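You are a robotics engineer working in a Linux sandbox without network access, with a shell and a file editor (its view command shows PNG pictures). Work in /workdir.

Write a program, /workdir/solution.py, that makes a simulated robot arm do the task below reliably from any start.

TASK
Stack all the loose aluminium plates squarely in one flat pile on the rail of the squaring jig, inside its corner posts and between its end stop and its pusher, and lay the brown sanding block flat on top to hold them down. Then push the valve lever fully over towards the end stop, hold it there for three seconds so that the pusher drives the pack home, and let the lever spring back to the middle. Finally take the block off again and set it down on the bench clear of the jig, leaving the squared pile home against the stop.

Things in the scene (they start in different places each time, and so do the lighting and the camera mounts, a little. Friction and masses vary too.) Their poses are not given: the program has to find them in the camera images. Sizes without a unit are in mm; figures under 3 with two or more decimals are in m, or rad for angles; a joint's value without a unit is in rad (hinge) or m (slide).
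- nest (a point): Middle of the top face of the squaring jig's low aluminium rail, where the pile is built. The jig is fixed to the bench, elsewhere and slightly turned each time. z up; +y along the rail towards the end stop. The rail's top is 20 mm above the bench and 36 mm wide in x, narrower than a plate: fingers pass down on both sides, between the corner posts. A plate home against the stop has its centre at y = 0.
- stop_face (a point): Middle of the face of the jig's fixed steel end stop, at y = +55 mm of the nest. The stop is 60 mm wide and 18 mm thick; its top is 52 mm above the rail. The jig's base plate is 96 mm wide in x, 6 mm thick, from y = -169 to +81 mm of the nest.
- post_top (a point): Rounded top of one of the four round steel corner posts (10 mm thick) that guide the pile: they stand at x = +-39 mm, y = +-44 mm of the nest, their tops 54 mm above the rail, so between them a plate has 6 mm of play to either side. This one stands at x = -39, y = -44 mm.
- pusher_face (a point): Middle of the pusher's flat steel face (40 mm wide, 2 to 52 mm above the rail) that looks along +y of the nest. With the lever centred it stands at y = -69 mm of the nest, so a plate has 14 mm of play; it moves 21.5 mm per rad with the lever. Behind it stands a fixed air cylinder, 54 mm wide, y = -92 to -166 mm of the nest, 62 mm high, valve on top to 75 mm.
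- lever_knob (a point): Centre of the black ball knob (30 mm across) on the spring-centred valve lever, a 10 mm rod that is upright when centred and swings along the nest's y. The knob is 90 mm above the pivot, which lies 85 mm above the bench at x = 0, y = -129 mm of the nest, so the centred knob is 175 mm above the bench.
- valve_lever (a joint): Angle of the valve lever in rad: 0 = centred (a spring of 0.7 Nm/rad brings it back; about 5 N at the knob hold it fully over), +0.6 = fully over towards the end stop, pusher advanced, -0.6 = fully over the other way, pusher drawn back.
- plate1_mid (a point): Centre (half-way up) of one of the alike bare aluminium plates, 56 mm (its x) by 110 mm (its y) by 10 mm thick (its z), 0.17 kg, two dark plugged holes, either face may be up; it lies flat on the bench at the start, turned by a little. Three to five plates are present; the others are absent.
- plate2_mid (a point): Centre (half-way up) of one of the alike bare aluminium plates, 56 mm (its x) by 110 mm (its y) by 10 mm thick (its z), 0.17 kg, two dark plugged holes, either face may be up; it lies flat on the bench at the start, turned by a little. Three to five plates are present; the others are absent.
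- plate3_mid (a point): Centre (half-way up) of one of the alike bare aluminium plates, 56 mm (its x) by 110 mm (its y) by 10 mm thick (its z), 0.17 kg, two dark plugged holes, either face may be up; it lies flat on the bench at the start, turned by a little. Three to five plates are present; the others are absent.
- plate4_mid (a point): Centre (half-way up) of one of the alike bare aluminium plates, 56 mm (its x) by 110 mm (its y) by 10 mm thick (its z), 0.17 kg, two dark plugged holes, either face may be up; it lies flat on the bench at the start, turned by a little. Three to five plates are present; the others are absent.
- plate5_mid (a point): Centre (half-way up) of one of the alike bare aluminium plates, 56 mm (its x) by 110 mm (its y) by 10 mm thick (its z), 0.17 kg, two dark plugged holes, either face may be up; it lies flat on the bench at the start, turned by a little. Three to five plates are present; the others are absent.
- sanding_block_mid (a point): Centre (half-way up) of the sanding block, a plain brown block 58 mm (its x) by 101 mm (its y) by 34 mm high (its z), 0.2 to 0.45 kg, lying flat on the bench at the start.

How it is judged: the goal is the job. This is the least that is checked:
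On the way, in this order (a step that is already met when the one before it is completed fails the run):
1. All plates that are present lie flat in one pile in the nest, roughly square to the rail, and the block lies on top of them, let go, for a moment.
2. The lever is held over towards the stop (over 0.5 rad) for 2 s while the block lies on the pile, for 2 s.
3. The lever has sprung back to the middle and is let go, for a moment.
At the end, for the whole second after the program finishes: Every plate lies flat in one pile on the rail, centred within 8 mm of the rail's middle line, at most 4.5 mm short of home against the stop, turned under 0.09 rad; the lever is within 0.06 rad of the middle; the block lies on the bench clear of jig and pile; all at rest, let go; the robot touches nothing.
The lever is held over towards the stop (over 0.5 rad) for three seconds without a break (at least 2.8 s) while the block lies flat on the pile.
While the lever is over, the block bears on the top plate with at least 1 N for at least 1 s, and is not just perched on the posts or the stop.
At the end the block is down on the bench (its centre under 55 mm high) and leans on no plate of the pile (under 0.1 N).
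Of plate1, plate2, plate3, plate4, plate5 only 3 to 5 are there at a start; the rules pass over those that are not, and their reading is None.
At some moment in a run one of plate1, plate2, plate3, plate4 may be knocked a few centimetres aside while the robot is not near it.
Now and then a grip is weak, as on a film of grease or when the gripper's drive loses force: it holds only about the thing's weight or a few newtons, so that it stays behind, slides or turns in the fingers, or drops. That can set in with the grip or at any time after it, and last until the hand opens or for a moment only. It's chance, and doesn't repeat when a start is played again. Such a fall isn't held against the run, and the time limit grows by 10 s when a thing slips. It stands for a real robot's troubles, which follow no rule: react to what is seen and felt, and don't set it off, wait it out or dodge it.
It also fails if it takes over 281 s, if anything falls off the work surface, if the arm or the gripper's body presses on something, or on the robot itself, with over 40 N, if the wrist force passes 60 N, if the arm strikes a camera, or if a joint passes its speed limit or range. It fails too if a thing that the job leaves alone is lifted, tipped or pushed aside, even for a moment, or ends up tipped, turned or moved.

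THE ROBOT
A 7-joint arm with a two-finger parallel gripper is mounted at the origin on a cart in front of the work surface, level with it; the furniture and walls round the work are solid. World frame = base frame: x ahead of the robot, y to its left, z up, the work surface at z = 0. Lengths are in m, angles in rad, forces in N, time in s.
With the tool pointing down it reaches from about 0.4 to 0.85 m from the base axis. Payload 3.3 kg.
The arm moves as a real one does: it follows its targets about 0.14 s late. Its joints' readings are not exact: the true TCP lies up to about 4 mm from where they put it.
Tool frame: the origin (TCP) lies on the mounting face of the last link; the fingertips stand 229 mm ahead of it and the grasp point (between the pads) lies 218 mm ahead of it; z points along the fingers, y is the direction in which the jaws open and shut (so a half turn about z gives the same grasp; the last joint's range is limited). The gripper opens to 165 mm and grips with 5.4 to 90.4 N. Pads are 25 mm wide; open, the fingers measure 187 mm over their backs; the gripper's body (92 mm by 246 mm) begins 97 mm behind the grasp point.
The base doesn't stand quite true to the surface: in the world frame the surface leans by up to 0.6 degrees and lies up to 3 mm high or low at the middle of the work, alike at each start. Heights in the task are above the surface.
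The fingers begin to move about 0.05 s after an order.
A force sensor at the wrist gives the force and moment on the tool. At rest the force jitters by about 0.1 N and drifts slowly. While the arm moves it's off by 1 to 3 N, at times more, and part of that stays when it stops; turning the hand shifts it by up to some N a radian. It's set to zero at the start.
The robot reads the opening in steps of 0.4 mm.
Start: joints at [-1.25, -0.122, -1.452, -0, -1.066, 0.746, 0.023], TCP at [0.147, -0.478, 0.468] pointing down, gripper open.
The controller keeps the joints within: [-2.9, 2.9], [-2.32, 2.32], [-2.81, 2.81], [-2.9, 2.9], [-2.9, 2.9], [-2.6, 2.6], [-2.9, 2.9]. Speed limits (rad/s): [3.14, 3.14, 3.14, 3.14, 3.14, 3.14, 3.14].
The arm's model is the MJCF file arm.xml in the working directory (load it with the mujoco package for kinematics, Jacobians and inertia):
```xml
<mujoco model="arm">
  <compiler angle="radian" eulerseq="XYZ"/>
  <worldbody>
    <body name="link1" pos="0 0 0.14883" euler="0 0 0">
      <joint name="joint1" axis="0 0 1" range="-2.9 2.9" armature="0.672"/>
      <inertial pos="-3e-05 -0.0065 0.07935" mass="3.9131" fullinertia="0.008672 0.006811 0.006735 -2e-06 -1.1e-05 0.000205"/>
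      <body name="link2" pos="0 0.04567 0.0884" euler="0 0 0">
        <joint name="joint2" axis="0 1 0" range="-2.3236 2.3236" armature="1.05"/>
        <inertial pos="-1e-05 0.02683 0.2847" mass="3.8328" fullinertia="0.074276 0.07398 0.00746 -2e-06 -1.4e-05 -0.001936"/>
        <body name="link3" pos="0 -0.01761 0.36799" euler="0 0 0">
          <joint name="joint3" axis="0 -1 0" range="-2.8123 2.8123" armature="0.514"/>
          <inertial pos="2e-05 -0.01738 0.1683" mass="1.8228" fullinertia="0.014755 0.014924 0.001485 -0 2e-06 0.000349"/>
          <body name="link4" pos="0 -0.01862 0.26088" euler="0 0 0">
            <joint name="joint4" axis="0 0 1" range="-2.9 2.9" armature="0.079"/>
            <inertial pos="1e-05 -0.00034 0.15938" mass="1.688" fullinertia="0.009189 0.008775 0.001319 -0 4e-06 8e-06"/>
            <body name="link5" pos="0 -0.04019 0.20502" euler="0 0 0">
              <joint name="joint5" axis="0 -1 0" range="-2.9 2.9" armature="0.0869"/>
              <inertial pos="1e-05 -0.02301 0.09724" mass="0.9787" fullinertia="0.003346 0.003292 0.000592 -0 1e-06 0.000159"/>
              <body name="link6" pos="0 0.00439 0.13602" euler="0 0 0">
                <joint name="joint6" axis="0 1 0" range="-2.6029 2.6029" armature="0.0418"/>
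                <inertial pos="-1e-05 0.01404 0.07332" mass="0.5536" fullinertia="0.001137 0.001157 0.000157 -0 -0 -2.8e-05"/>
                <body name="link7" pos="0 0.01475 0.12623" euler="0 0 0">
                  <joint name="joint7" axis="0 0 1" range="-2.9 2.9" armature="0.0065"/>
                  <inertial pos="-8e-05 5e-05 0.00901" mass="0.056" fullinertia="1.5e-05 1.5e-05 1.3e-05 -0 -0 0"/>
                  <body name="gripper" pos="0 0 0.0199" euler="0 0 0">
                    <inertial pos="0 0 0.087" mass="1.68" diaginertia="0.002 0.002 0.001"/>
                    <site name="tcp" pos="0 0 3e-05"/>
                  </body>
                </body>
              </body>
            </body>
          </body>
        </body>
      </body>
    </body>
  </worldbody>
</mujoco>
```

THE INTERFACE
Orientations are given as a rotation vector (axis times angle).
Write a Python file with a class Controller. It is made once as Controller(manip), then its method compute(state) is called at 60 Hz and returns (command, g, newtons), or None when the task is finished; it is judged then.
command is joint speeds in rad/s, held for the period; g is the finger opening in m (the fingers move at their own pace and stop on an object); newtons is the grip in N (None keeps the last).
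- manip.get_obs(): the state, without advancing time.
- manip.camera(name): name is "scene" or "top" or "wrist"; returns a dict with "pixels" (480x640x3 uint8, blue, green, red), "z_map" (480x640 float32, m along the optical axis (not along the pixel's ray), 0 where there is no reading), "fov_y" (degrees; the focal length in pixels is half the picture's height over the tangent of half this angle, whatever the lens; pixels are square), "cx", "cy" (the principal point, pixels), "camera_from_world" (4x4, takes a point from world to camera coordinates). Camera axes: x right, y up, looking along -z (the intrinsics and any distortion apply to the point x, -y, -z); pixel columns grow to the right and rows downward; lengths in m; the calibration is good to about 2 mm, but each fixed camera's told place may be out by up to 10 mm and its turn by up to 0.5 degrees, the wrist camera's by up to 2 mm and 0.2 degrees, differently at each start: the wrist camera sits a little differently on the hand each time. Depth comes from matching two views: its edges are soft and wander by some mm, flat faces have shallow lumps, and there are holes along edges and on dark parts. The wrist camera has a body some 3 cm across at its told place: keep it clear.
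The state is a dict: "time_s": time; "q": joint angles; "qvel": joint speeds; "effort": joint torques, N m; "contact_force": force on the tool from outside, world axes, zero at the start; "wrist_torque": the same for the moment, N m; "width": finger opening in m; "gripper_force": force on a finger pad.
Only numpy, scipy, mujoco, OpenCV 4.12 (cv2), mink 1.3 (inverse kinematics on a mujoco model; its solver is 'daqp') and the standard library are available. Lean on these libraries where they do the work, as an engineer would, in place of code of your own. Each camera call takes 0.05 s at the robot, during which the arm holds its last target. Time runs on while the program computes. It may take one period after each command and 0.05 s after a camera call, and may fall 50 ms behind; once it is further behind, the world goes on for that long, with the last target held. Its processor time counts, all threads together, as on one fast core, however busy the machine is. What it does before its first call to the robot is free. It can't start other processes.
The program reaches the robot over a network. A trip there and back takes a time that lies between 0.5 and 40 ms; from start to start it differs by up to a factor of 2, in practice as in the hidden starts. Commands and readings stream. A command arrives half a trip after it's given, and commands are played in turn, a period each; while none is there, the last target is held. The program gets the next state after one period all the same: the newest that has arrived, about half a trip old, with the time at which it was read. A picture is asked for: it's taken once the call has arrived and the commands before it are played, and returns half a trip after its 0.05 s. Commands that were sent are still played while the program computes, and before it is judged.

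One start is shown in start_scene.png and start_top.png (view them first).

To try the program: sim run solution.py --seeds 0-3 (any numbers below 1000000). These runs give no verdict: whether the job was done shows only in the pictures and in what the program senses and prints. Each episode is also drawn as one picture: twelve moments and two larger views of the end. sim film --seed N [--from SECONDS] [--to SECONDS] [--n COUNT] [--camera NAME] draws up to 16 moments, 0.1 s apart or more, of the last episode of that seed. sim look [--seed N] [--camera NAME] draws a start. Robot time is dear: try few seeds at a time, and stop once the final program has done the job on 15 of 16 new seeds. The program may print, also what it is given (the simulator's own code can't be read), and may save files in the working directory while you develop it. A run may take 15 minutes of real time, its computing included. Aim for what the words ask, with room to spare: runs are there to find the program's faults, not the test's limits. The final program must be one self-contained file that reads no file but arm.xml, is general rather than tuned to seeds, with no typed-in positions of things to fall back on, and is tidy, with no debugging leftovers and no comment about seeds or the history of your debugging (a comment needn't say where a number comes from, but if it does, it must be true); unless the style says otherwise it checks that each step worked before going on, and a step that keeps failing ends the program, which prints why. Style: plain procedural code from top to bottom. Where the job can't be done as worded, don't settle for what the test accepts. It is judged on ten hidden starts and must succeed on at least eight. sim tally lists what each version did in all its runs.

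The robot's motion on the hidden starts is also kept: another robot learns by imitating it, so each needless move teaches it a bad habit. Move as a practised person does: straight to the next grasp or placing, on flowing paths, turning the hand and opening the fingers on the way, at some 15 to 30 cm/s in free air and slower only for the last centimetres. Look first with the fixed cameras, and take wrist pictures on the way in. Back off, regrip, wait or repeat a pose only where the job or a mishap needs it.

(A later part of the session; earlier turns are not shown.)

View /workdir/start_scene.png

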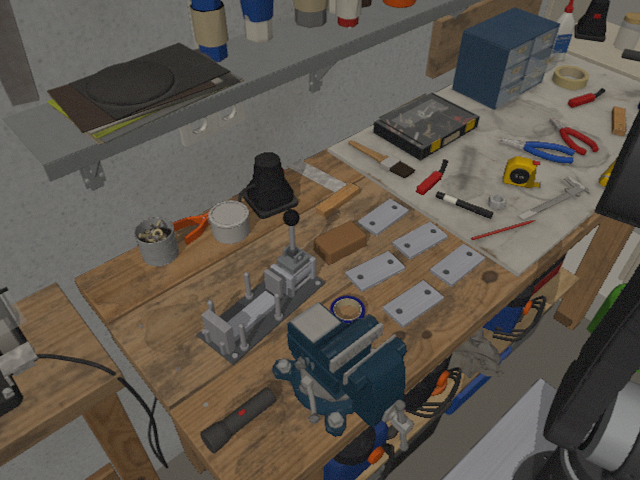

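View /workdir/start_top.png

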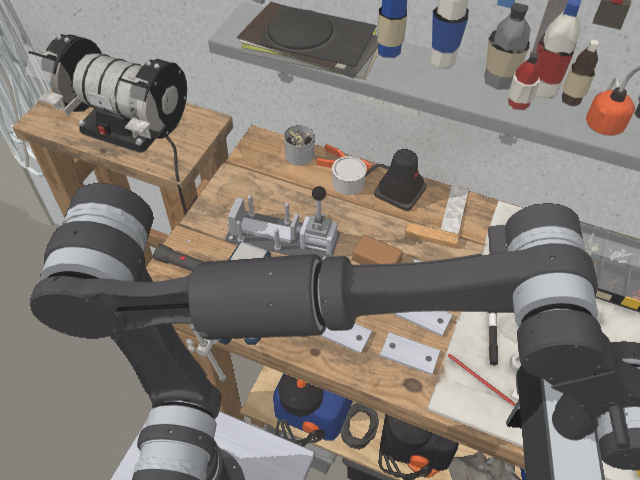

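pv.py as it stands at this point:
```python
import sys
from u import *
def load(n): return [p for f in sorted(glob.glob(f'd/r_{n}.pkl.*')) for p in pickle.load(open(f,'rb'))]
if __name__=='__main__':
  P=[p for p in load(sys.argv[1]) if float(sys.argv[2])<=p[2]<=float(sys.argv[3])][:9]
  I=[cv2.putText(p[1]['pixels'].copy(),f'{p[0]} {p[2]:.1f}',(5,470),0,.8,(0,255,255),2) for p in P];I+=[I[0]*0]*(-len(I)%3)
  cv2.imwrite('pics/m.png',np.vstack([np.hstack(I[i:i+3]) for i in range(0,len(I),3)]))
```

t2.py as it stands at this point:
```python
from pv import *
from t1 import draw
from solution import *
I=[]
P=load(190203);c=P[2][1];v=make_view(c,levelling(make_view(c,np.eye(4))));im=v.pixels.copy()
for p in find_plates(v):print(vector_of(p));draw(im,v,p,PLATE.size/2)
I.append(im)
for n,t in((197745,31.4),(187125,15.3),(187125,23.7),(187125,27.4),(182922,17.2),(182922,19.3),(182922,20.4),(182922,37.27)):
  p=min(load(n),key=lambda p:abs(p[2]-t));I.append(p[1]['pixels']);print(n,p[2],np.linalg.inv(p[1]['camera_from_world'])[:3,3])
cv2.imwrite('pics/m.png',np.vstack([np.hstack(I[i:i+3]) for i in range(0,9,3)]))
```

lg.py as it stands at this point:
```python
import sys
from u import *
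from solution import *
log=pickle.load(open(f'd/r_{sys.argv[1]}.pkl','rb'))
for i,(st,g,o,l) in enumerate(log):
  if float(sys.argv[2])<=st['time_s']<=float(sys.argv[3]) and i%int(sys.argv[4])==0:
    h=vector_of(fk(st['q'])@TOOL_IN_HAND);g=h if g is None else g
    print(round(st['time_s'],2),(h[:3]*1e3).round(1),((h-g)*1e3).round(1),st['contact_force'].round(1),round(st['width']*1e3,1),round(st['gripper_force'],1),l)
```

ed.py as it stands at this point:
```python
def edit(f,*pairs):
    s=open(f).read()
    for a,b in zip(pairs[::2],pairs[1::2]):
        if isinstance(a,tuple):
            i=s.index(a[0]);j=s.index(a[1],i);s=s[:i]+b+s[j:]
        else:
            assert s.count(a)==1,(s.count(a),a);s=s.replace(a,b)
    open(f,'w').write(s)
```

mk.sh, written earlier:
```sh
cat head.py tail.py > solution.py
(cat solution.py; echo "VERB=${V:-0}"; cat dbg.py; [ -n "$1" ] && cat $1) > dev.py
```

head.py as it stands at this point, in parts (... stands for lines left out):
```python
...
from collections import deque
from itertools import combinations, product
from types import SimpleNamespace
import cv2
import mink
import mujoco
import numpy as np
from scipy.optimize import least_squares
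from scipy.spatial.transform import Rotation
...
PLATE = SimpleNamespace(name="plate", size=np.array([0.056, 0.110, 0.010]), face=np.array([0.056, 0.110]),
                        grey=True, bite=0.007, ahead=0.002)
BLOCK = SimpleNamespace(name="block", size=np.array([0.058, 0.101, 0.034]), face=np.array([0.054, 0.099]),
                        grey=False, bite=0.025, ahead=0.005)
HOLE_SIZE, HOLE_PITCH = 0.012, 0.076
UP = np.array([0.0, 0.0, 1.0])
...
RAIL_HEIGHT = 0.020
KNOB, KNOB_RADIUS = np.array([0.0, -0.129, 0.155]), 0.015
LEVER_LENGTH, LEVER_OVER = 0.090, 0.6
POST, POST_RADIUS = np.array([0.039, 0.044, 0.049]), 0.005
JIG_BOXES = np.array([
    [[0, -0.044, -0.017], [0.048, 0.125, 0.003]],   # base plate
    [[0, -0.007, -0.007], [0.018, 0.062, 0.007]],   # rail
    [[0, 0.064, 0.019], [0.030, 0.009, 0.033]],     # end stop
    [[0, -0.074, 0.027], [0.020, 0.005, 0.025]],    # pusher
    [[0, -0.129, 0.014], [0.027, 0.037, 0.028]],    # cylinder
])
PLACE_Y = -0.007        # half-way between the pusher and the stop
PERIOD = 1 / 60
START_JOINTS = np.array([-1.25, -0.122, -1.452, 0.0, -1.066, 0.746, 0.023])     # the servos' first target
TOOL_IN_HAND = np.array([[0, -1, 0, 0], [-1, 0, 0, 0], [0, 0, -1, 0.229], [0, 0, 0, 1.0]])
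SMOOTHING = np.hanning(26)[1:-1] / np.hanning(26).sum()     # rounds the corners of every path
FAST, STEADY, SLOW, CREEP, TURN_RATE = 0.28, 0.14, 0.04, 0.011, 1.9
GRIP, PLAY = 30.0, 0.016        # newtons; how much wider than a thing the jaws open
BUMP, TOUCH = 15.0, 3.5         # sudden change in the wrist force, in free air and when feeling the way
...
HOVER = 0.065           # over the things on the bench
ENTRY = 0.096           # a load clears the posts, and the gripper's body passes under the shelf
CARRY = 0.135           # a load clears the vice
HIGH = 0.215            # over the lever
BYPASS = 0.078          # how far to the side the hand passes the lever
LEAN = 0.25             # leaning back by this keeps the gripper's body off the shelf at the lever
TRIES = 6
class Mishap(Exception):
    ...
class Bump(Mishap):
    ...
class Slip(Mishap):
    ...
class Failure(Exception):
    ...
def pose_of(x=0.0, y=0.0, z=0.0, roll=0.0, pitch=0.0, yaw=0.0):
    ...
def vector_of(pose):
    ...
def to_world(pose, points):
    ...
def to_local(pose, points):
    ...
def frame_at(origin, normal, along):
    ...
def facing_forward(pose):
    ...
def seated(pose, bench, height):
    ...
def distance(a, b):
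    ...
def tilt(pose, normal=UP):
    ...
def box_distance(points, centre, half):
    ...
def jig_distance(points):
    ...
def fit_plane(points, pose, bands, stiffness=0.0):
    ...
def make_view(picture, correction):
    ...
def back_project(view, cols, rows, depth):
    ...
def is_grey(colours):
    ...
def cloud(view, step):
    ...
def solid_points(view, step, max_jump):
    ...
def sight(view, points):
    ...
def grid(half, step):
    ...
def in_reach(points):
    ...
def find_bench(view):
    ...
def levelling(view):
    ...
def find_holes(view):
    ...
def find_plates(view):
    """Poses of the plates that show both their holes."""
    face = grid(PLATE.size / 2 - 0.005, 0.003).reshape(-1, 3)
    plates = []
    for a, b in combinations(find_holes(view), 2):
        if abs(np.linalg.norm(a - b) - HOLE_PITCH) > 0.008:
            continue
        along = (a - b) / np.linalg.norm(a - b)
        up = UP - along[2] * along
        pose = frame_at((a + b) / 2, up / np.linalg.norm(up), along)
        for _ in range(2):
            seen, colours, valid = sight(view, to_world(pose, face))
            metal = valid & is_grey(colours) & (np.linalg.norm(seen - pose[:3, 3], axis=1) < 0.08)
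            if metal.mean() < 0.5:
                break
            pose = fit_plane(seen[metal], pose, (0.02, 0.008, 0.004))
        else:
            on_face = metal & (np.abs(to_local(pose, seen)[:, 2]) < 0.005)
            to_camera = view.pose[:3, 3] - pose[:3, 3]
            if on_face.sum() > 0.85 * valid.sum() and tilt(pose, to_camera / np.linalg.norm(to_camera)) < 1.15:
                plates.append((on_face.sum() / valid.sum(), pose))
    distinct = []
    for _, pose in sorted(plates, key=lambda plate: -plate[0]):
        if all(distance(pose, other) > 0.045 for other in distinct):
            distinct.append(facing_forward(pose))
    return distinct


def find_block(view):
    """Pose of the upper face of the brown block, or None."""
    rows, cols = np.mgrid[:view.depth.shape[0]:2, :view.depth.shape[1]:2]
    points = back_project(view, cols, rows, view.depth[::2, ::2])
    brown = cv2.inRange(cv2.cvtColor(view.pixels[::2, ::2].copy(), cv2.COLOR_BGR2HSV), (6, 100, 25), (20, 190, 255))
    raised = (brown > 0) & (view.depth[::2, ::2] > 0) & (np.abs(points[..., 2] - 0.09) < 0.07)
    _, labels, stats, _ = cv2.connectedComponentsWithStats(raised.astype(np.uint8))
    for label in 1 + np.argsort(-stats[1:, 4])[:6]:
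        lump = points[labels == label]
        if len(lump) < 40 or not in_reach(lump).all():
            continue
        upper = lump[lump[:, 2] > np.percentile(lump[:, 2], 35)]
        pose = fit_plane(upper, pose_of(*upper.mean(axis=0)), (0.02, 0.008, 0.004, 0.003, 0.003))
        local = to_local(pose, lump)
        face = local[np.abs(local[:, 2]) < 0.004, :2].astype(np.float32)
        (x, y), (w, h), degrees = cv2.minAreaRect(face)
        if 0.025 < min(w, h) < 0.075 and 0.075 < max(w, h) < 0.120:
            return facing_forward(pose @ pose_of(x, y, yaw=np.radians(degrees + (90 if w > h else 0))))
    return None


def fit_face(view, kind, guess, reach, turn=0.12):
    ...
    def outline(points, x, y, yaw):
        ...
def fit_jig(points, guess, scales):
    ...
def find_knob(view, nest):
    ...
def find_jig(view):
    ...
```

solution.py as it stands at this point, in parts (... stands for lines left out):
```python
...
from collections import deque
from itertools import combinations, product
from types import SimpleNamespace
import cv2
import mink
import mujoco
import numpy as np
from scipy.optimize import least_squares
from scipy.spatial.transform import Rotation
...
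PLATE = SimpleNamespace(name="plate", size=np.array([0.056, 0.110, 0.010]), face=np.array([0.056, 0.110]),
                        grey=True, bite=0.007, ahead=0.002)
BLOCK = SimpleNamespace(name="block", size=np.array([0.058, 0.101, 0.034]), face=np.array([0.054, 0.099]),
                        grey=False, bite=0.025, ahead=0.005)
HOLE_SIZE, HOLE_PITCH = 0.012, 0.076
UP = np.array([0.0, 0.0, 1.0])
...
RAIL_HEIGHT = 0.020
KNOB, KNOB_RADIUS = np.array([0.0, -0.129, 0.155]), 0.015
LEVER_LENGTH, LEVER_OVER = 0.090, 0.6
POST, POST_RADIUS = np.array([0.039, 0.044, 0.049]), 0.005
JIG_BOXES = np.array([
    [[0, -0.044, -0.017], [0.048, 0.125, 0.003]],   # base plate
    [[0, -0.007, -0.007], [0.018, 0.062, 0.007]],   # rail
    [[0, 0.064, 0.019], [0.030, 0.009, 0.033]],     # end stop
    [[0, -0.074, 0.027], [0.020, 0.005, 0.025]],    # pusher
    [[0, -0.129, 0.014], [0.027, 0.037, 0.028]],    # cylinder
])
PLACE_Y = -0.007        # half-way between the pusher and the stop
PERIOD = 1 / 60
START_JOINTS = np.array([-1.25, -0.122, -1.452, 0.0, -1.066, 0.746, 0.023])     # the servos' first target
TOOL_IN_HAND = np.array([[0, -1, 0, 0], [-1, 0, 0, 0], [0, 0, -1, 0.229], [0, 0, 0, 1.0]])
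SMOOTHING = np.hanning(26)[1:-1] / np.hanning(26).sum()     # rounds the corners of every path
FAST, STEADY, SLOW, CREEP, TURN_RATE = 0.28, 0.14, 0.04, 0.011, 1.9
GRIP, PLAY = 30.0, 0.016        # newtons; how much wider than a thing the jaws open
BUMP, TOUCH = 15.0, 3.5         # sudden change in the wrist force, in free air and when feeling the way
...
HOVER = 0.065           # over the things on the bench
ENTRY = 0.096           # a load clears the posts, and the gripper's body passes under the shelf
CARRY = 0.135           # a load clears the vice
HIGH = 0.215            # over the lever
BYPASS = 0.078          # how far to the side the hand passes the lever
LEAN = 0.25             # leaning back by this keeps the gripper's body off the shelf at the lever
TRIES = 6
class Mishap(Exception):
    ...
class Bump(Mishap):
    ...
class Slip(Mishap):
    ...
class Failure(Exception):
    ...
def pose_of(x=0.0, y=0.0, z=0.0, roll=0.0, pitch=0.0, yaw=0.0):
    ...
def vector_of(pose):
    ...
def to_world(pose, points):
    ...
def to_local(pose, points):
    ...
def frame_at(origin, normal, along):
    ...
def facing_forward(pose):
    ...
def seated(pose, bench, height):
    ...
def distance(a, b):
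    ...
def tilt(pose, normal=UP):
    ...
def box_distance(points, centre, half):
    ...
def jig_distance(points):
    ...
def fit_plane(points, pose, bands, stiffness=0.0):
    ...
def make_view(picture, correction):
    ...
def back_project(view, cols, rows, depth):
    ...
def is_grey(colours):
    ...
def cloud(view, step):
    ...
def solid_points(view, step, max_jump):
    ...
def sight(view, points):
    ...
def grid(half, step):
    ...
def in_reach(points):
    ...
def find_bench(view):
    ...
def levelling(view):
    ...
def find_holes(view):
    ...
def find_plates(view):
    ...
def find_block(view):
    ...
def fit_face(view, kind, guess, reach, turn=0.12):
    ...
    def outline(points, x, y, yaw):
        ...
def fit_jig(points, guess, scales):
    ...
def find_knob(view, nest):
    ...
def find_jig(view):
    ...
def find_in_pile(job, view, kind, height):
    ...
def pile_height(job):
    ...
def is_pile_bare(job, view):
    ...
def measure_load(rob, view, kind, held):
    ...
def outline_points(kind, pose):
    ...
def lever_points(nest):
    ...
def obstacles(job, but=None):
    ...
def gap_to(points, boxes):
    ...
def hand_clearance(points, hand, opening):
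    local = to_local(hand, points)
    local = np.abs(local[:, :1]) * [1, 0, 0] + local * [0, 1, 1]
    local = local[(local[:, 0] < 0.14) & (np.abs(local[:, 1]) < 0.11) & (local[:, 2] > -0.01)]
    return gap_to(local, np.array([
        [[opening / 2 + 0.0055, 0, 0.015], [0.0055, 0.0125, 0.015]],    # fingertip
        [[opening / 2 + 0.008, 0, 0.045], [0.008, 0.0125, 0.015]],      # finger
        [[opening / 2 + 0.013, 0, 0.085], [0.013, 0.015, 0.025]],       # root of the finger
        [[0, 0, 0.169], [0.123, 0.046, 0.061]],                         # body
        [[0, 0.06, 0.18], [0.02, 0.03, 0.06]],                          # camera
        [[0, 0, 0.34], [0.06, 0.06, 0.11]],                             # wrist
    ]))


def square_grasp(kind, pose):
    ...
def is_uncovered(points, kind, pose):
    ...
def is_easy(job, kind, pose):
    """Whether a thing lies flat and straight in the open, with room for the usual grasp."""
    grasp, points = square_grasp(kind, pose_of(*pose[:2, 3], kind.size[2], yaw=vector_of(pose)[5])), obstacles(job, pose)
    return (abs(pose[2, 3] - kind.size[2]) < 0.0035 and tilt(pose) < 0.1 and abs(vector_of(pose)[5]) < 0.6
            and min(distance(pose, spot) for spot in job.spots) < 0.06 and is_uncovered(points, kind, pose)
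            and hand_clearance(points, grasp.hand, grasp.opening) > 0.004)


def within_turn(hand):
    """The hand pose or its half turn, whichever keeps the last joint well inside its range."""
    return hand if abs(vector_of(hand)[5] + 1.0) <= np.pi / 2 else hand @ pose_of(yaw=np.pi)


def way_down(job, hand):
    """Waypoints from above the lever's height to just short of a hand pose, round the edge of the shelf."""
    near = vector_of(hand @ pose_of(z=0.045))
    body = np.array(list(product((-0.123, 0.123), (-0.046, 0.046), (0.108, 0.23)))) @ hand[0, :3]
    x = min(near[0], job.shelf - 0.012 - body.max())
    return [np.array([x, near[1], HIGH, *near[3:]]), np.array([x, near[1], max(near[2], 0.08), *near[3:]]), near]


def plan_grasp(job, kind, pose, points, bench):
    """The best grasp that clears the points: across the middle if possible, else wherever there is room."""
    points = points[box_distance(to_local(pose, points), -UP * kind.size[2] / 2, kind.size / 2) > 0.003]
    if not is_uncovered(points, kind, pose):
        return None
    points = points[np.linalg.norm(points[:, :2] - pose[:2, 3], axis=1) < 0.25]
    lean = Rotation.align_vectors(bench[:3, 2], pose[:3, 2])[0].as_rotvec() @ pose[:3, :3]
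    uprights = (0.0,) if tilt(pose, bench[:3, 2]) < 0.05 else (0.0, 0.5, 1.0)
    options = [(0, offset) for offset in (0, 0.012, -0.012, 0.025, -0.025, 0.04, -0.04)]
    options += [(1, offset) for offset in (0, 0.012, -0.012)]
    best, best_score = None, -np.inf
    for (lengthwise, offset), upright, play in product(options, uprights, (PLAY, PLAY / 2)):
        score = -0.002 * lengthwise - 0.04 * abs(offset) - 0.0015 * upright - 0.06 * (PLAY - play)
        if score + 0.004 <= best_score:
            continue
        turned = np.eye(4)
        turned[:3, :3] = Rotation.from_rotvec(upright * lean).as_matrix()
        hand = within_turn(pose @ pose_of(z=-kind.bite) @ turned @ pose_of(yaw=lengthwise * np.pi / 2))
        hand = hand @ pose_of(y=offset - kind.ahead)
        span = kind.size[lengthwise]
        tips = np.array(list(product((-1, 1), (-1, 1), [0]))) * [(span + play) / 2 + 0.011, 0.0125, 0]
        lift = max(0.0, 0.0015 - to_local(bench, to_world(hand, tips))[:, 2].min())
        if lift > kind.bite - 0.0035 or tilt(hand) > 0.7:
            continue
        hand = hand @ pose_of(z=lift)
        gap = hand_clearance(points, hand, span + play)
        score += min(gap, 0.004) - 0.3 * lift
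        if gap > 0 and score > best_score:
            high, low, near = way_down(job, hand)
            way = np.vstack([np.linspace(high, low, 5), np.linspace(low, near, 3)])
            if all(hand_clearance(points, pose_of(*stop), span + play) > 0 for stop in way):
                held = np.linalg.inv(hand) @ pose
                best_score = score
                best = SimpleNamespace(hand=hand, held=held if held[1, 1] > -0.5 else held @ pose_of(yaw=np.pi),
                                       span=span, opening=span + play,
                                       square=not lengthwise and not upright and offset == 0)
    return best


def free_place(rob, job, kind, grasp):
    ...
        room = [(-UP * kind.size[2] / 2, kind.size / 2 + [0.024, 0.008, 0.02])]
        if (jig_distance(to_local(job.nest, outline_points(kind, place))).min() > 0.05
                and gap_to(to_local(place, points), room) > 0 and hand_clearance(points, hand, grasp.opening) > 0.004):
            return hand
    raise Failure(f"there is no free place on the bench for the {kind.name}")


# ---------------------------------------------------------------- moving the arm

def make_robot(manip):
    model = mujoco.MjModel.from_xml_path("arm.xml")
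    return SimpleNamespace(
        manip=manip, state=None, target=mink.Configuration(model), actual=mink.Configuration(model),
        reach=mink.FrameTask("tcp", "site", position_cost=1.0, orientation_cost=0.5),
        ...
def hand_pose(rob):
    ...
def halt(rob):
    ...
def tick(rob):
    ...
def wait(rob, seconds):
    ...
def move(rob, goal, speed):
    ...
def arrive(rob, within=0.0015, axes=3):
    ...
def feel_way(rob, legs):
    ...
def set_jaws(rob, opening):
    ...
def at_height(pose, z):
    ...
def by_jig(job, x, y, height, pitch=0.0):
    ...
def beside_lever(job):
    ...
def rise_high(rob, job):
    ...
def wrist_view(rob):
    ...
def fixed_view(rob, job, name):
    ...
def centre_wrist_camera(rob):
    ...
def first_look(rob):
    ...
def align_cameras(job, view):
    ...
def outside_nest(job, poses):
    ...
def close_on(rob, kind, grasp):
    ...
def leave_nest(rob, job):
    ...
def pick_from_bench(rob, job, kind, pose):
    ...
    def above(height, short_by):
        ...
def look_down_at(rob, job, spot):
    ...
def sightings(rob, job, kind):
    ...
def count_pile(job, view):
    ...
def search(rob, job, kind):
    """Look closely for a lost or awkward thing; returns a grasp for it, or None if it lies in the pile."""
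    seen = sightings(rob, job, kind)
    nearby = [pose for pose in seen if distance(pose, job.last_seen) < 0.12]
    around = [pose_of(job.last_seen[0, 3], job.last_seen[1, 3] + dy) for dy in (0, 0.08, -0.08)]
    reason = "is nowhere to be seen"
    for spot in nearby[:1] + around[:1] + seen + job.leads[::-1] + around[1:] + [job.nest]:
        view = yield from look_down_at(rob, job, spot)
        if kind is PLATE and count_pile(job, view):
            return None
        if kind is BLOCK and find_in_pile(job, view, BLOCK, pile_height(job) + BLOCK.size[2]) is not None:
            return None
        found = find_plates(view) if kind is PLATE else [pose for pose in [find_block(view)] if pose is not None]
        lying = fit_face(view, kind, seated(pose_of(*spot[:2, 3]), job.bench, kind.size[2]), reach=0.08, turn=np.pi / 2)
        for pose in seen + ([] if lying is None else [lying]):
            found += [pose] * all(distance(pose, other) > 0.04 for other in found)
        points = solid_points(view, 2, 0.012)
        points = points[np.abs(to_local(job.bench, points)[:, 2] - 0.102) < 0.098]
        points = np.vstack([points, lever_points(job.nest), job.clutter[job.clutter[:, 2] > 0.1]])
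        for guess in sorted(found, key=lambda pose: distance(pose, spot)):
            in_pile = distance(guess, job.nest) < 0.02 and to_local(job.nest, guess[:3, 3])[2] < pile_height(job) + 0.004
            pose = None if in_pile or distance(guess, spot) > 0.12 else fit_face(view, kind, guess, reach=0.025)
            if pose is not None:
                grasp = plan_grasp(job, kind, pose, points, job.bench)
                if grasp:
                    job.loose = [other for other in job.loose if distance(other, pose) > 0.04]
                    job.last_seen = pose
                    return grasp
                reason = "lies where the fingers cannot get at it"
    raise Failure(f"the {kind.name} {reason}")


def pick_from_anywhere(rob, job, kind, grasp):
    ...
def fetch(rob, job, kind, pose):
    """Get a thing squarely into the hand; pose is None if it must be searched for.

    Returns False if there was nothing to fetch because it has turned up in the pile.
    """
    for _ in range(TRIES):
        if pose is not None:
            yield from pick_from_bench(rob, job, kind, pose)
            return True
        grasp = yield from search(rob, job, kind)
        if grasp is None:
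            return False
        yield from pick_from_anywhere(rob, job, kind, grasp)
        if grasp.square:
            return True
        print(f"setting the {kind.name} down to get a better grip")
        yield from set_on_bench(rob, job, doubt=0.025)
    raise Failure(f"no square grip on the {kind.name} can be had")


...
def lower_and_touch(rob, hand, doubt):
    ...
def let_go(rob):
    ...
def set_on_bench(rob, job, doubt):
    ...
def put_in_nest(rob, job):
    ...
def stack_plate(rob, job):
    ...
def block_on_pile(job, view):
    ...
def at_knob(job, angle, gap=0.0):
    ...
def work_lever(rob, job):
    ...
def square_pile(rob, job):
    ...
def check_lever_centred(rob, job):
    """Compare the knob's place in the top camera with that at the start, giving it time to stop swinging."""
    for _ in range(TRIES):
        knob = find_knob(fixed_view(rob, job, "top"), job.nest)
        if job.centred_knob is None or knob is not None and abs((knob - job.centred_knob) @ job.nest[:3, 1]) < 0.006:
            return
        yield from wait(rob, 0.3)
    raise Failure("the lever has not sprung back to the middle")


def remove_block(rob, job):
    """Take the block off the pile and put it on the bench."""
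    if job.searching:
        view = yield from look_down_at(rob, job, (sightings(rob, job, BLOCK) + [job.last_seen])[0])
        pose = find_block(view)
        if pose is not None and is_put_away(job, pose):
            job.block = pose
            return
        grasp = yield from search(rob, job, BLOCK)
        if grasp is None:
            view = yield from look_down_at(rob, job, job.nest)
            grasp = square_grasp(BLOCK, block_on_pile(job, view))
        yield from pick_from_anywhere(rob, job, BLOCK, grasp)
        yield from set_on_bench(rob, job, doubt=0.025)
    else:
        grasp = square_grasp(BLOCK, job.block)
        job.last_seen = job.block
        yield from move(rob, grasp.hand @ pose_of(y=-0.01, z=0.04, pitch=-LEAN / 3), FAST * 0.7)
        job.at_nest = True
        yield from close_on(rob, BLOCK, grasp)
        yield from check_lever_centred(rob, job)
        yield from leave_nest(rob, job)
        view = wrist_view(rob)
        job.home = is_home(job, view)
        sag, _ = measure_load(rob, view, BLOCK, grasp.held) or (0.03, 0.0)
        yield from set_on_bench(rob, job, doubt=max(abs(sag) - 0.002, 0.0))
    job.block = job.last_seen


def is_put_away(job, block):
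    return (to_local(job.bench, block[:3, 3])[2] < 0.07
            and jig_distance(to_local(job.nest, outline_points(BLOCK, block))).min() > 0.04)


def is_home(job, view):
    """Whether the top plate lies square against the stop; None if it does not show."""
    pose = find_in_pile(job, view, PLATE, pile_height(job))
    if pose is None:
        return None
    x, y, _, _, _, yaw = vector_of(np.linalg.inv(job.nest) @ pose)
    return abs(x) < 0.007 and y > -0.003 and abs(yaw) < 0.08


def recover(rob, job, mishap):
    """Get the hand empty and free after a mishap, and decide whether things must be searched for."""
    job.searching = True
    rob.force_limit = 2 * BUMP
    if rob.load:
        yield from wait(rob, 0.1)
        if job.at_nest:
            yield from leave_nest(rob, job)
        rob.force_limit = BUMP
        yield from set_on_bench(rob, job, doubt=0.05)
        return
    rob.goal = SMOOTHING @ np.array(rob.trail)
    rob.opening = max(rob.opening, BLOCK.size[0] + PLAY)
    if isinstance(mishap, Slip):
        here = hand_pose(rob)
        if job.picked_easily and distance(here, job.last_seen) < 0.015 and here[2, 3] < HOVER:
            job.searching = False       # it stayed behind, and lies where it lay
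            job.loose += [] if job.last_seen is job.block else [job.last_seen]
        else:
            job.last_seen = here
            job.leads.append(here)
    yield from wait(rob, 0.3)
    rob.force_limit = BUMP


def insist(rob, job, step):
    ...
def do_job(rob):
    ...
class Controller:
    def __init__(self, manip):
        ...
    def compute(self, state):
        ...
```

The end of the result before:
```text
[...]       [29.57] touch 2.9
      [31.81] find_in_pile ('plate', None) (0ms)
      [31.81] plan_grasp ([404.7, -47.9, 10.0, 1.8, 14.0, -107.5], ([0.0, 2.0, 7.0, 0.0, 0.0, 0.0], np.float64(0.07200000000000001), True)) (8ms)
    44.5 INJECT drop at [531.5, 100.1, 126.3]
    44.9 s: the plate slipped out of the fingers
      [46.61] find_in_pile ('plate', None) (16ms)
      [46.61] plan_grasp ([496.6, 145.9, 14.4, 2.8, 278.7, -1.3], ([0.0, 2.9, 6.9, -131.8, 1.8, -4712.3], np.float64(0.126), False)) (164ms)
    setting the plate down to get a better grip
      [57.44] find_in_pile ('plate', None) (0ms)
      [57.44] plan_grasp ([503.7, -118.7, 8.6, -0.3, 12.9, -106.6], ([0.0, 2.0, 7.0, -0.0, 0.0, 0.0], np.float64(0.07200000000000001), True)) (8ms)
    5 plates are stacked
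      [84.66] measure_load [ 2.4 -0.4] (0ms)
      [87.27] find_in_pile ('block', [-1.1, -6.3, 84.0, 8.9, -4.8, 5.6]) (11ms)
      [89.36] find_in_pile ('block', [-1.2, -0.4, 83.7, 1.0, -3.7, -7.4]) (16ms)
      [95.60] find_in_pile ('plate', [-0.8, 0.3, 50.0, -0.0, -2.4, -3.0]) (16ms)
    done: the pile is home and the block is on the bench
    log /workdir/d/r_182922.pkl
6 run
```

```bash
cd /workdir; cat > t2.py <<'E'
from pv import *
I=[]
for n,t in((190203,7.77),(187125,8.13),(187125,15.28),(190030,15.5),(182922,17.35),(182922,46.61)):
  p=min([p for p in load(n) if p[0]=='wrist'],key=lambda p:abs(p[2]-t));I.append(p[1]['pixels'])
cv2.imwrite('pics/m.png',np.vstack([np.hstack(I[i:i+3]) for i in range(0,6,3)]))
E
python t2.py; python lg.py 182922 19.2 21 4; sim film --seed 8 --from 19 --to 21.4 --n 12 --camera top
```

View /workdir/pics/m.png

```text
19.26 [528.1 -56.1  47.2] [ 4.2 -0.4 24.1 -0.  -2.2  0.1] [4.7 5.  0.2] 71.8 0.0 False
19.32 [527.2 -56.   42.6] [ 3.7 -0.5 22.   0.1 -1.5 -0.1] [ 5.4  4.4 -0.6] 71.8 0.0 False
19.39 [526.3 -55.9  37.9] [ 3.1 -0.5 19.8  0.1 -1.  -0.4] [5.3 4.8 0.5] 71.8 0.0 False
19.46 [525.4 -55.8  33.2] [ 2.7 -0.6 17.7  0.2 -0.5 -0.7] [4.4 5.2 0.1] 71.8 0.0 False
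19.52 [524.7 -55.8  28.8] [ 2.3 -0.7 15.9  0.1 -0.2 -0.9] [ 5.3  4.9 -0.4] 71.8 0.0 False
19.59 [524.1 -55.8  24.9] [ 1.9 -0.7 14.   0.1 -0.1 -1.2] [ 4.4  5.4 -0.7] 71.8 0.0 False
19.66 [523.6 -55.7  21.6] [ 1.5 -0.7 10.7  0.  -0.1 -1.4] [4.4 5.2 0.2] 71.8 0.0 False
19.73 [523.2 -55.7  18.8] [ 1.1 -0.7  7.8  0.  -0.2 -1.5] [ 4.5  5.2 -0. ] 71.8 0.0 False
19.79 [522.9 -55.7  16.3] [ 0.8 -0.6  5.3 -0.  -0.3 -1.7] [ 4.4  4.4 -0.5] 71.8 0.0 False
19.86 [522.6 -55.6  14.1] [ 0.4 -0.6  3.2 -0.  -0.3 -1.8] [ 4.6  4.5 -0.4] 71.8 0.0 False
19.93 [522.3 -55.5  12.6] [ 0.2 -0.5  1.7 -0.  -0.2 -1.7] [ 4.6  4.7 -0.3] 71.8 0.0 False
19.99 [522.2 -55.4  11.8] [ 0.1 -0.4  0.8 -0.1 -0.2 -1.6] [ 4.4  4.9 -0.6] 71.8 0.0 False
20.06 [522.2 -55.3  11.4] [ 0.1 -0.2  0.5 -0.1 -0.4 -1.3] [ 4.2  4.8 -0.5] 64.6 0.0 False
20.12 [521.8 -55.3  11.8] [ 0.  0.  0. -0.  0.  0.] [ 6.3  3.9 15.3] 50.7 22.8 False
20.19 [520.  -56.   13.4] [-1.8 -0.8  1.5  0.5  4.3  1.7] [ 1.1  6.7 21.7] 43.5 15.2 False
20.26 [519.6 -56.4  13.8] [-2.1 -1.1  1.9  0.5  5.2  1.2] [-0.9  5.3 24.7] 54.1 11.5 False
20.32 [518.8 -56.4  14.5] [-3.  -1.1  2.7  0.7  7.1  1.7] [-2.1  5.  26.4] 67.7 11.8 False
20.39 [519.  -56.2  14.7] [-2.8 -0.9  2.9  0.5  6.7  2.1] [-1.9  4.5 25.7] 72.2 11.7 False
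20.57 [518.8 -56.1  14.8] [-4.  -0.5 -4.1  0.6  7.   2.2] [-2.1  4.9 25.6] 73.7 11.7 False
20.64 [518.8 -56.1  14.8] [ -5.3   0.  -13.4   0.6   7.    2.1] [-2.3  4.9 25.5] 73.7 11.7 False
20.71 [518.8 -56.1  14.8] [ -6.7   0.5 -22.8   0.6   7.1   2.1] [-1.9  4.9 23.6] 73.7 10.9 False
20.77 [519.3 -56.2  14.9] [ -7.5   1.  -32.    0.5   6.2   2.2] [ 0.7  5.  14.4] 74.1 6.8 False
20.84 [520.3 -56.2  15.3] [ 0.4 -0.   0.1 -0.1 -0.9 -0.1] [2.8 4.9 0.4] 74.1 0.4 False
20.91 [522.2 -56.4  16.5] [ 2.3 -0.2  1.3 -0.7 -4.9 -0.8] [5.3 4.6 2.8] 74.1 0.0 False
20.98 [521.6 -56.3  16.2] [ 1.7 -0.1  1.  -0.5 -3.4 -2.7] [3.9 4.5 0.1] 74.1 0.0 False
picture: /workdir/pics/part_1_8.png
```

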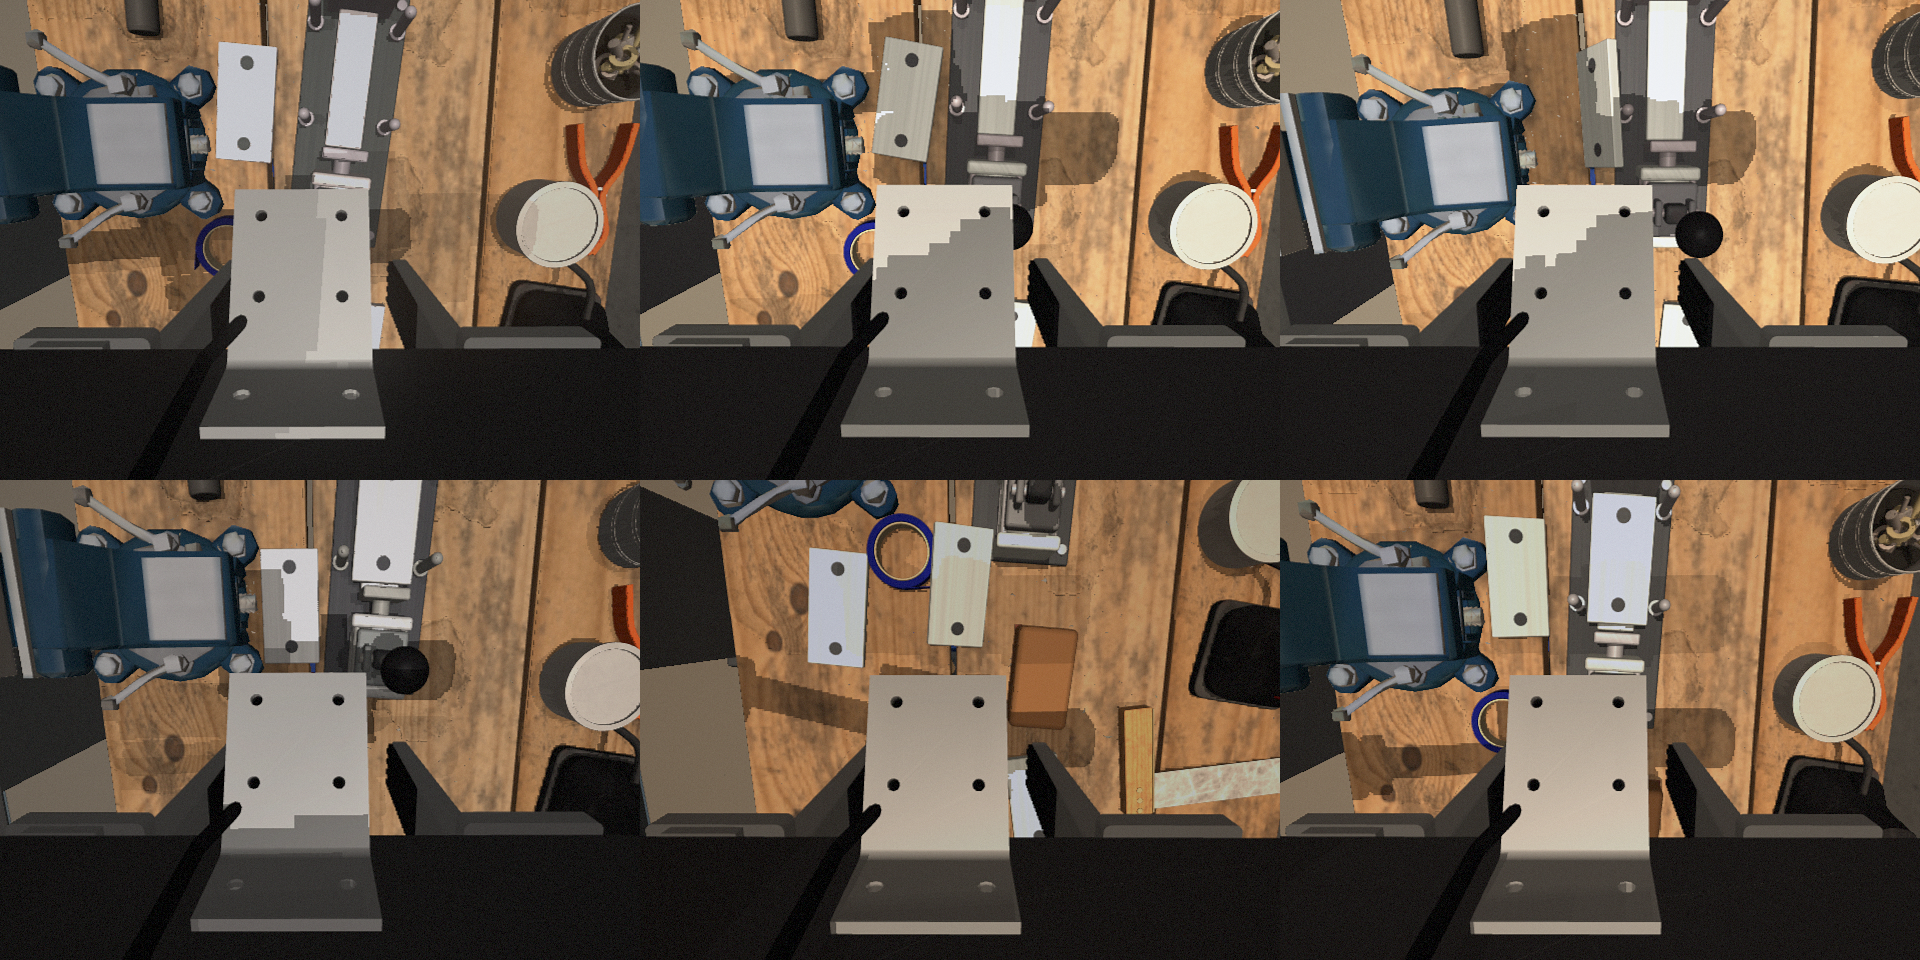

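```bash
cd /workdir; python - <<'E'
from ed import edit
edit('head.py',
('    plates = []\n','    distinct = []'),'''    plates = []
    for (a, b), roll in product(combinations(find_holes(view), 2), (0, 0.9, -0.9)):
        if abs(np.linalg.norm(a - b) - HOLE_PITCH) > 0.008 or abs(a[2] - b[2]) > 0.06:
            continue
        along = (a - b) / np.linalg.norm(a - b)
        up = UP - along[2] * along
        pose = frame_at((a + b) / 2, up / np.linalg.norm(up), along) @ pose_of(pitch=roll)
        for _ in range(2):
            seen, colours, valid = sight(view, to_world(pose, face))
            metal = valid & is_grey(colours) & (np.linalg.norm(seen - pose[:3, 3], axis=1) < 0.08)
            if metal.mean() < 0.5:
                break
            pose = fit_plane(seen[metal], pose, (0.02, 0.008, 0.004))
        else:
            share = np.sum(metal & (np.abs(to_local(pose, seen)[:, 2]) < 0.005)) / valid.sum()
            to_camera = view.pose[:3, 3] - pose[:3, 3]
            if share > 0.85 and tilt(pose, to_camera / np.linalg.norm(to_camera)) < 1.15:
                plates.append((share - 0.05 * abs(roll), pose))
''',
'''"""Pose of the upper face of the brown block, or None."""''','''"""Pose of the brown block, or None. If it lies on its side, its "upper" face looks sideways."""''',
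'''            return facing_forward(pose @ pose_of(x, y, yaw=np.radians(degrees + (90 if w > h else 0))))
''','''            pose = facing_forward(pose @ pose_of(x, y, yaw=np.radians(degrees + (90 if w > h else 0))))
            on_side = pose_of(x=-BLOCK.size[2] / 2, z=-BLOCK.size[0] / 2, pitch=-np.pi / 2)
            return pose @ on_side if min(w, h) < 0.042 else pose
''')
edit('tail.py',
('        [[0, 0, 0.169], [0.123','        [[0, 0.06,'),'''        [[opening / 2 + 0.015, 0, 0.12], [0.03, 0.025, 0.012]],         # carriage
        [[0, 0, 0.178], [0.123, 0.035, 0.052]],                         # body
''',
('def plan_grasp','# ---------------------------------------------------------------- moving'),'''def grasp_options(kind, pose):
    """Ways to take a thing as (cost, grasp), from the usual one to those along it, off its middle or leaning."""
    middle = pose @ pose_of(z=-kind.size[2] / 2)
    for lengthwise, offsets in ((0, (0, 0.012, -0.012, 0.025, -0.025, 0.04, -0.04)), (1, (0, 0.012, -0.012))):
        aligned, span = within_turn(middle, lengthwise * np.pi / 2), kind.size[lengthwise]
        slope = np.arcsin(aligned[2, 0])
        upright = np.arctan2(-aligned[2, 1], aligned[2, 2])
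        cants = (0.0, slope) if 0.05 < abs(slope) < 0.4 else (0.0,)
        leans = [0.0] + [upright + lean for lean in (0, 0.25, -0.25) if abs(upright + lean) > 0.05]
        for offset, cant, lean, play in product(offsets, cants, leans, (PLAY, PLAY / 2)):
            depth = kind.bite - kind.size[2] / 2 + span / 2 * abs(np.sin(cant)) + 0.008 * abs(np.sin(lean))
            in_thing = pose_of(y=offset - kind.ahead * (1 - lengthwise), roll=lean) @ pose_of(z=-depth)
            hand = aligned @ in_thing @ pose_of(z=depth, pitch=cant) @ pose_of(z=-depth)
            cost = 0.002 * lengthwise + 0.04 * abs(offset) + 0.001 * bool(cant) + 0.001 * bool(lean) + 0.06 * (PLAY - play)
            held = np.linalg.inv(aligned @ in_thing) @ pose
            yield cost, SimpleNamespace(hand=hand, held=held, span=span, opening=span + play,
                                        square=not (lengthwise or offset or cant or lean))


def plan_grasp(job, kind, pose, points):
    """The cheapest grasp that clears the bench and the points, on the way down as well; or None."""
    points = points[box_distance(to_local(pose, points), -UP * kind.size[2] / 2, kind.size / 2) > 0.003]
    points = points[np.linalg.norm(points[:, :2] - pose[:2, 3], axis=1) < 0.22]
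    if tilt(pose) < 0.7 and not is_uncovered(points, kind, pose):
        return None
    best, best_score, ample = None, -np.inf, 0.004
    for cost, grasp in sorted(grasp_options(kind, pose), key=lambda option: option[0]):
        tips = np.array(list(product((-1, 1), (-1, 1), [0]))) * [grasp.opening / 2 + 0.011, 0.0125, 0]
        lift = max(0.0, 0.002 - to_local(job.bench, to_world(grasp.hand, tips))[:, 2].min())
        if ample - cost <= best_score or lift > kind.bite - 0.003 or tilt(grasp.hand) > 0.7:
            continue
        grasp.hand, grasp.held = grasp.hand @ pose_of(z=lift), pose_of(z=-lift) @ grasp.held
        gap = hand_clearance(points, grasp.hand, grasp.opening)
        score = min(gap, ample) - cost - 0.5 * lift
        if gap > 0 and score > best_score:
            high, low, near = way_down(job, grasp.hand)
            way = np.vstack([np.linspace(high, low, 5), np.linspace(low, near, 3)])
            if all(hand_clearance(points, pose_of(*stop), grasp.opening) > 0 for stop in way):
                best, best_score = grasp, score
    return best


def free_place(rob, job, kind, grasp):
    """Hand pose that lays the load on a bare part of the bench, among the places where things started.

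    The hand leans to bring the load level, or near enough to level that it topples flat.
    """
    points = obstacles(job, job.block if kind is BLOCK else None)
    normal = grasp.held[:3, 2] * np.sign(grasp.held[2, 2] + 1e-9)
    lean = pose_of(roll=np.clip(np.arctan2(normal[1], normal[2]), -0.7, 0.7))
    corners = to_world(lean @ grasp.held, np.array(list(product((-0.5, 0.5), (-0.5, 0.5), (-1, 0)))) * kind.size)
    foot = np.array([*corners[:, :2].mean(axis=0), corners[:, 2].min()])
    quarter = np.pi / 2 * (grasp.span > kind.size[0])
    here = hand_pose(rob)
    options = sorted(product(job.spots, (0, -0.025, 0.025), (0, -0.025, 0.025)),
                     key=lambda option: distance(option[0], here) + 8 * np.hypot(*option[1:]))
    for spot, dx, dy in options:
        place = seated(spot @ pose_of(dx, dy), job.bench, 0.0)
        hand = within_turn(place, quarter) @ pose_of(*-foot) @ lean
        room = [(np.zeros(3), kind.size * [0.5, 0.5, 1] + [0.024, 0.008, 0.01])]
        if (is_clear_of_jig(job, kind, place, 0.05) and gap_to(to_local(place, points), room) > 0
                and hand_clearance(points, hand, grasp.opening) > 0.004):
            return hand
    raise Failure(f"there is no free place on the bench for the {kind.name}")


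''',
('def within_turn','def way_down'),'''def is_clear_of_jig(job, kind, pose, margin):
    return jig_distance(to_local(job.nest, outline_points(kind, pose))).min() > margin


def within_turn(pose, yaw):
    """The pose turned by yaw, or by a half turn more if that keeps the last joint inside its range."""
    turned = pose @ pose_of(yaw=yaw)
    heading = np.arctan2(turned[1, 0], turned[0, 0]) if abs(turned[2, 0]) < 0.8 else -1.0
    return turned if abs(heading + 1.0) <= np.pi / 2 else turned @ pose_of(yaw=np.pi)


''',
('def is_put_away','def is_home'),'',
'if pose is not None and is_put_away(job, pose):','if pose is not None and pose[2, 3] < 0.05 and is_clear_of_jig(job, BLOCK, pose, 0.05):',
'grasp = plan_grasp(job, kind, pose, points, job.bench)','grasp = plan_grasp(job, kind, pose, points)',
'''for dy in (0, 0.08, -0.08)]''','''
              for dx, dy in ((0, 0), (0, 0.08), (0, -0.08), (-0.1, 0), (0.1, 0))]''',
'pose_of(job.last_seen[0, 3], job','pose_of(job.last_seen[0, 3] + dx, job',
'''            pose = None if in_pile or distance(guess, spot) > 0.12 else fit_face(view, kind, guess, reach=0.025)
''','''            if in_pile or distance(guess, spot) > 0.14:
                continue
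            pose = guess if tilt(guess) > 1.2 else fit_face(view, kind, guess, reach=0.025)
''',
'''        yield from set_on_bench(rob, job, doubt=0.025)
    raise Failure(f"no square''','''        yield from set_on_bench(rob, job, doubt=0.012)
        if tilt(job.last_seen) < 0.05:
            pose = facing_forward(job.last_seen)
    raise Failure(f"no square''',
'''    rob.goal = SMOOTHING @ np.array(rob.trail)
''','''    rob.goal = SMOOTHING @ np.array(rob.trail)
''',
'''    yield from wait(rob, 0.3)
    rob.force_limit = BUMP


def insist''','''    yield from move(rob, pose_of(*rob.goal) @ pose_of(z=0.012), SLOW)
    yield from wait(rob, 0.3 * job.searching)
    rob.force_limit = BUMP


def insist''')
s=open('tail.py').read().replace("+ dy) \n","+ dy)\n");open('tail.py','w').write(s)
E
cat > t4.py <<'E'
from pv import *
from solution import *
import time
for n,t,nest in((190203,7.77,0),(187125,8.13,0),(187125,15.28,0),(190030,15.5,0),(182922,17.35,0),(182922,46.61,0)):
  p=min([p for p in load(n) if p[0]=='wrist'],key=lambda p:abs(p[2]-t));v=make_view(p[1],np.eye(4))
  job=SimpleNamespace(bench=find_bench(v),shelf=.735)
  pts=solid_points(v,2,.012);pts=pts[abs(to_local(job.bench,pts)[:,2]-.102)<.098]
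  for g in find_plates(v):
    pose=fit_face(v,PLATE,g,.025);t0=time.time();r=plan_grasp(job,PLATE,pose,pts)
    print(n,vector_of(pose).round(3),r and (vector_of(r.hand).round(3),r.opening,r.square),round(time.time()-t0,2))
E
sh mk.sh i1.py; python t4.py
```

```text
190203 [ 0.496  0.149  0.007 -0.001  0.015 -0.097] (array([ 0.496,  0.149,  0.   , -0.001,  0.015, -1.668]), np.float64(0.126), False) 0.1
187125 [ 0.505  0.154  0.008 -0.001  0.016 -0.177] (array([ 0.505,  0.154,  0.001, -0.001,  0.016, -1.748]), np.float64(0.126), False) 0.14
187125 [ 0.575  0.167  0.009 -0.041 -0.396 -0.109] None 0.0
187125 [ 0.528  0.154  0.026  0.004 -0.985  0.002] (array([ 0.532,  0.154,  0.014,  0.003,  0.   , -1.57 ]), np.float64(0.126), False) 0.02
190030 [ 0.496  0.109  0.009 -0.     0.017 -0.002] (array([ 0.496,  0.109,  0.002, -0.   ,  0.017, -1.572]), np.float64(0.126), False) 0.09
182922 [ 0.525 -0.029  0.019  0.108  0.267 -0.093] (array([ 0.524, -0.018,  0.014,  0.108,  0.267, -0.093]), np.float64(0.07200000000000001), False) 0.03
182922 [ 0.404 -0.048  0.01   0.003  0.013 -0.102] (array([ 0.404, -0.05 ,  0.003,  0.003,  0.013, -0.102]), np.float64(0.07200000000000001), True) 0.01
182922 [ 0.593  0.157  0.038 -0.002  0.014 -0.07 ] (array([ 0.593,  0.155,  0.031, -0.002,  0.014, -0.07 ]), np.float64(0.07200000000000001), True) 0.02
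182922 [ 0.495  0.146  0.014  0.003  0.279 -0.001] (array([ 0.493,  0.146,  0.008,  0.003,  0.279, -1.572]), np.float64(0.126), False) 0.07
```

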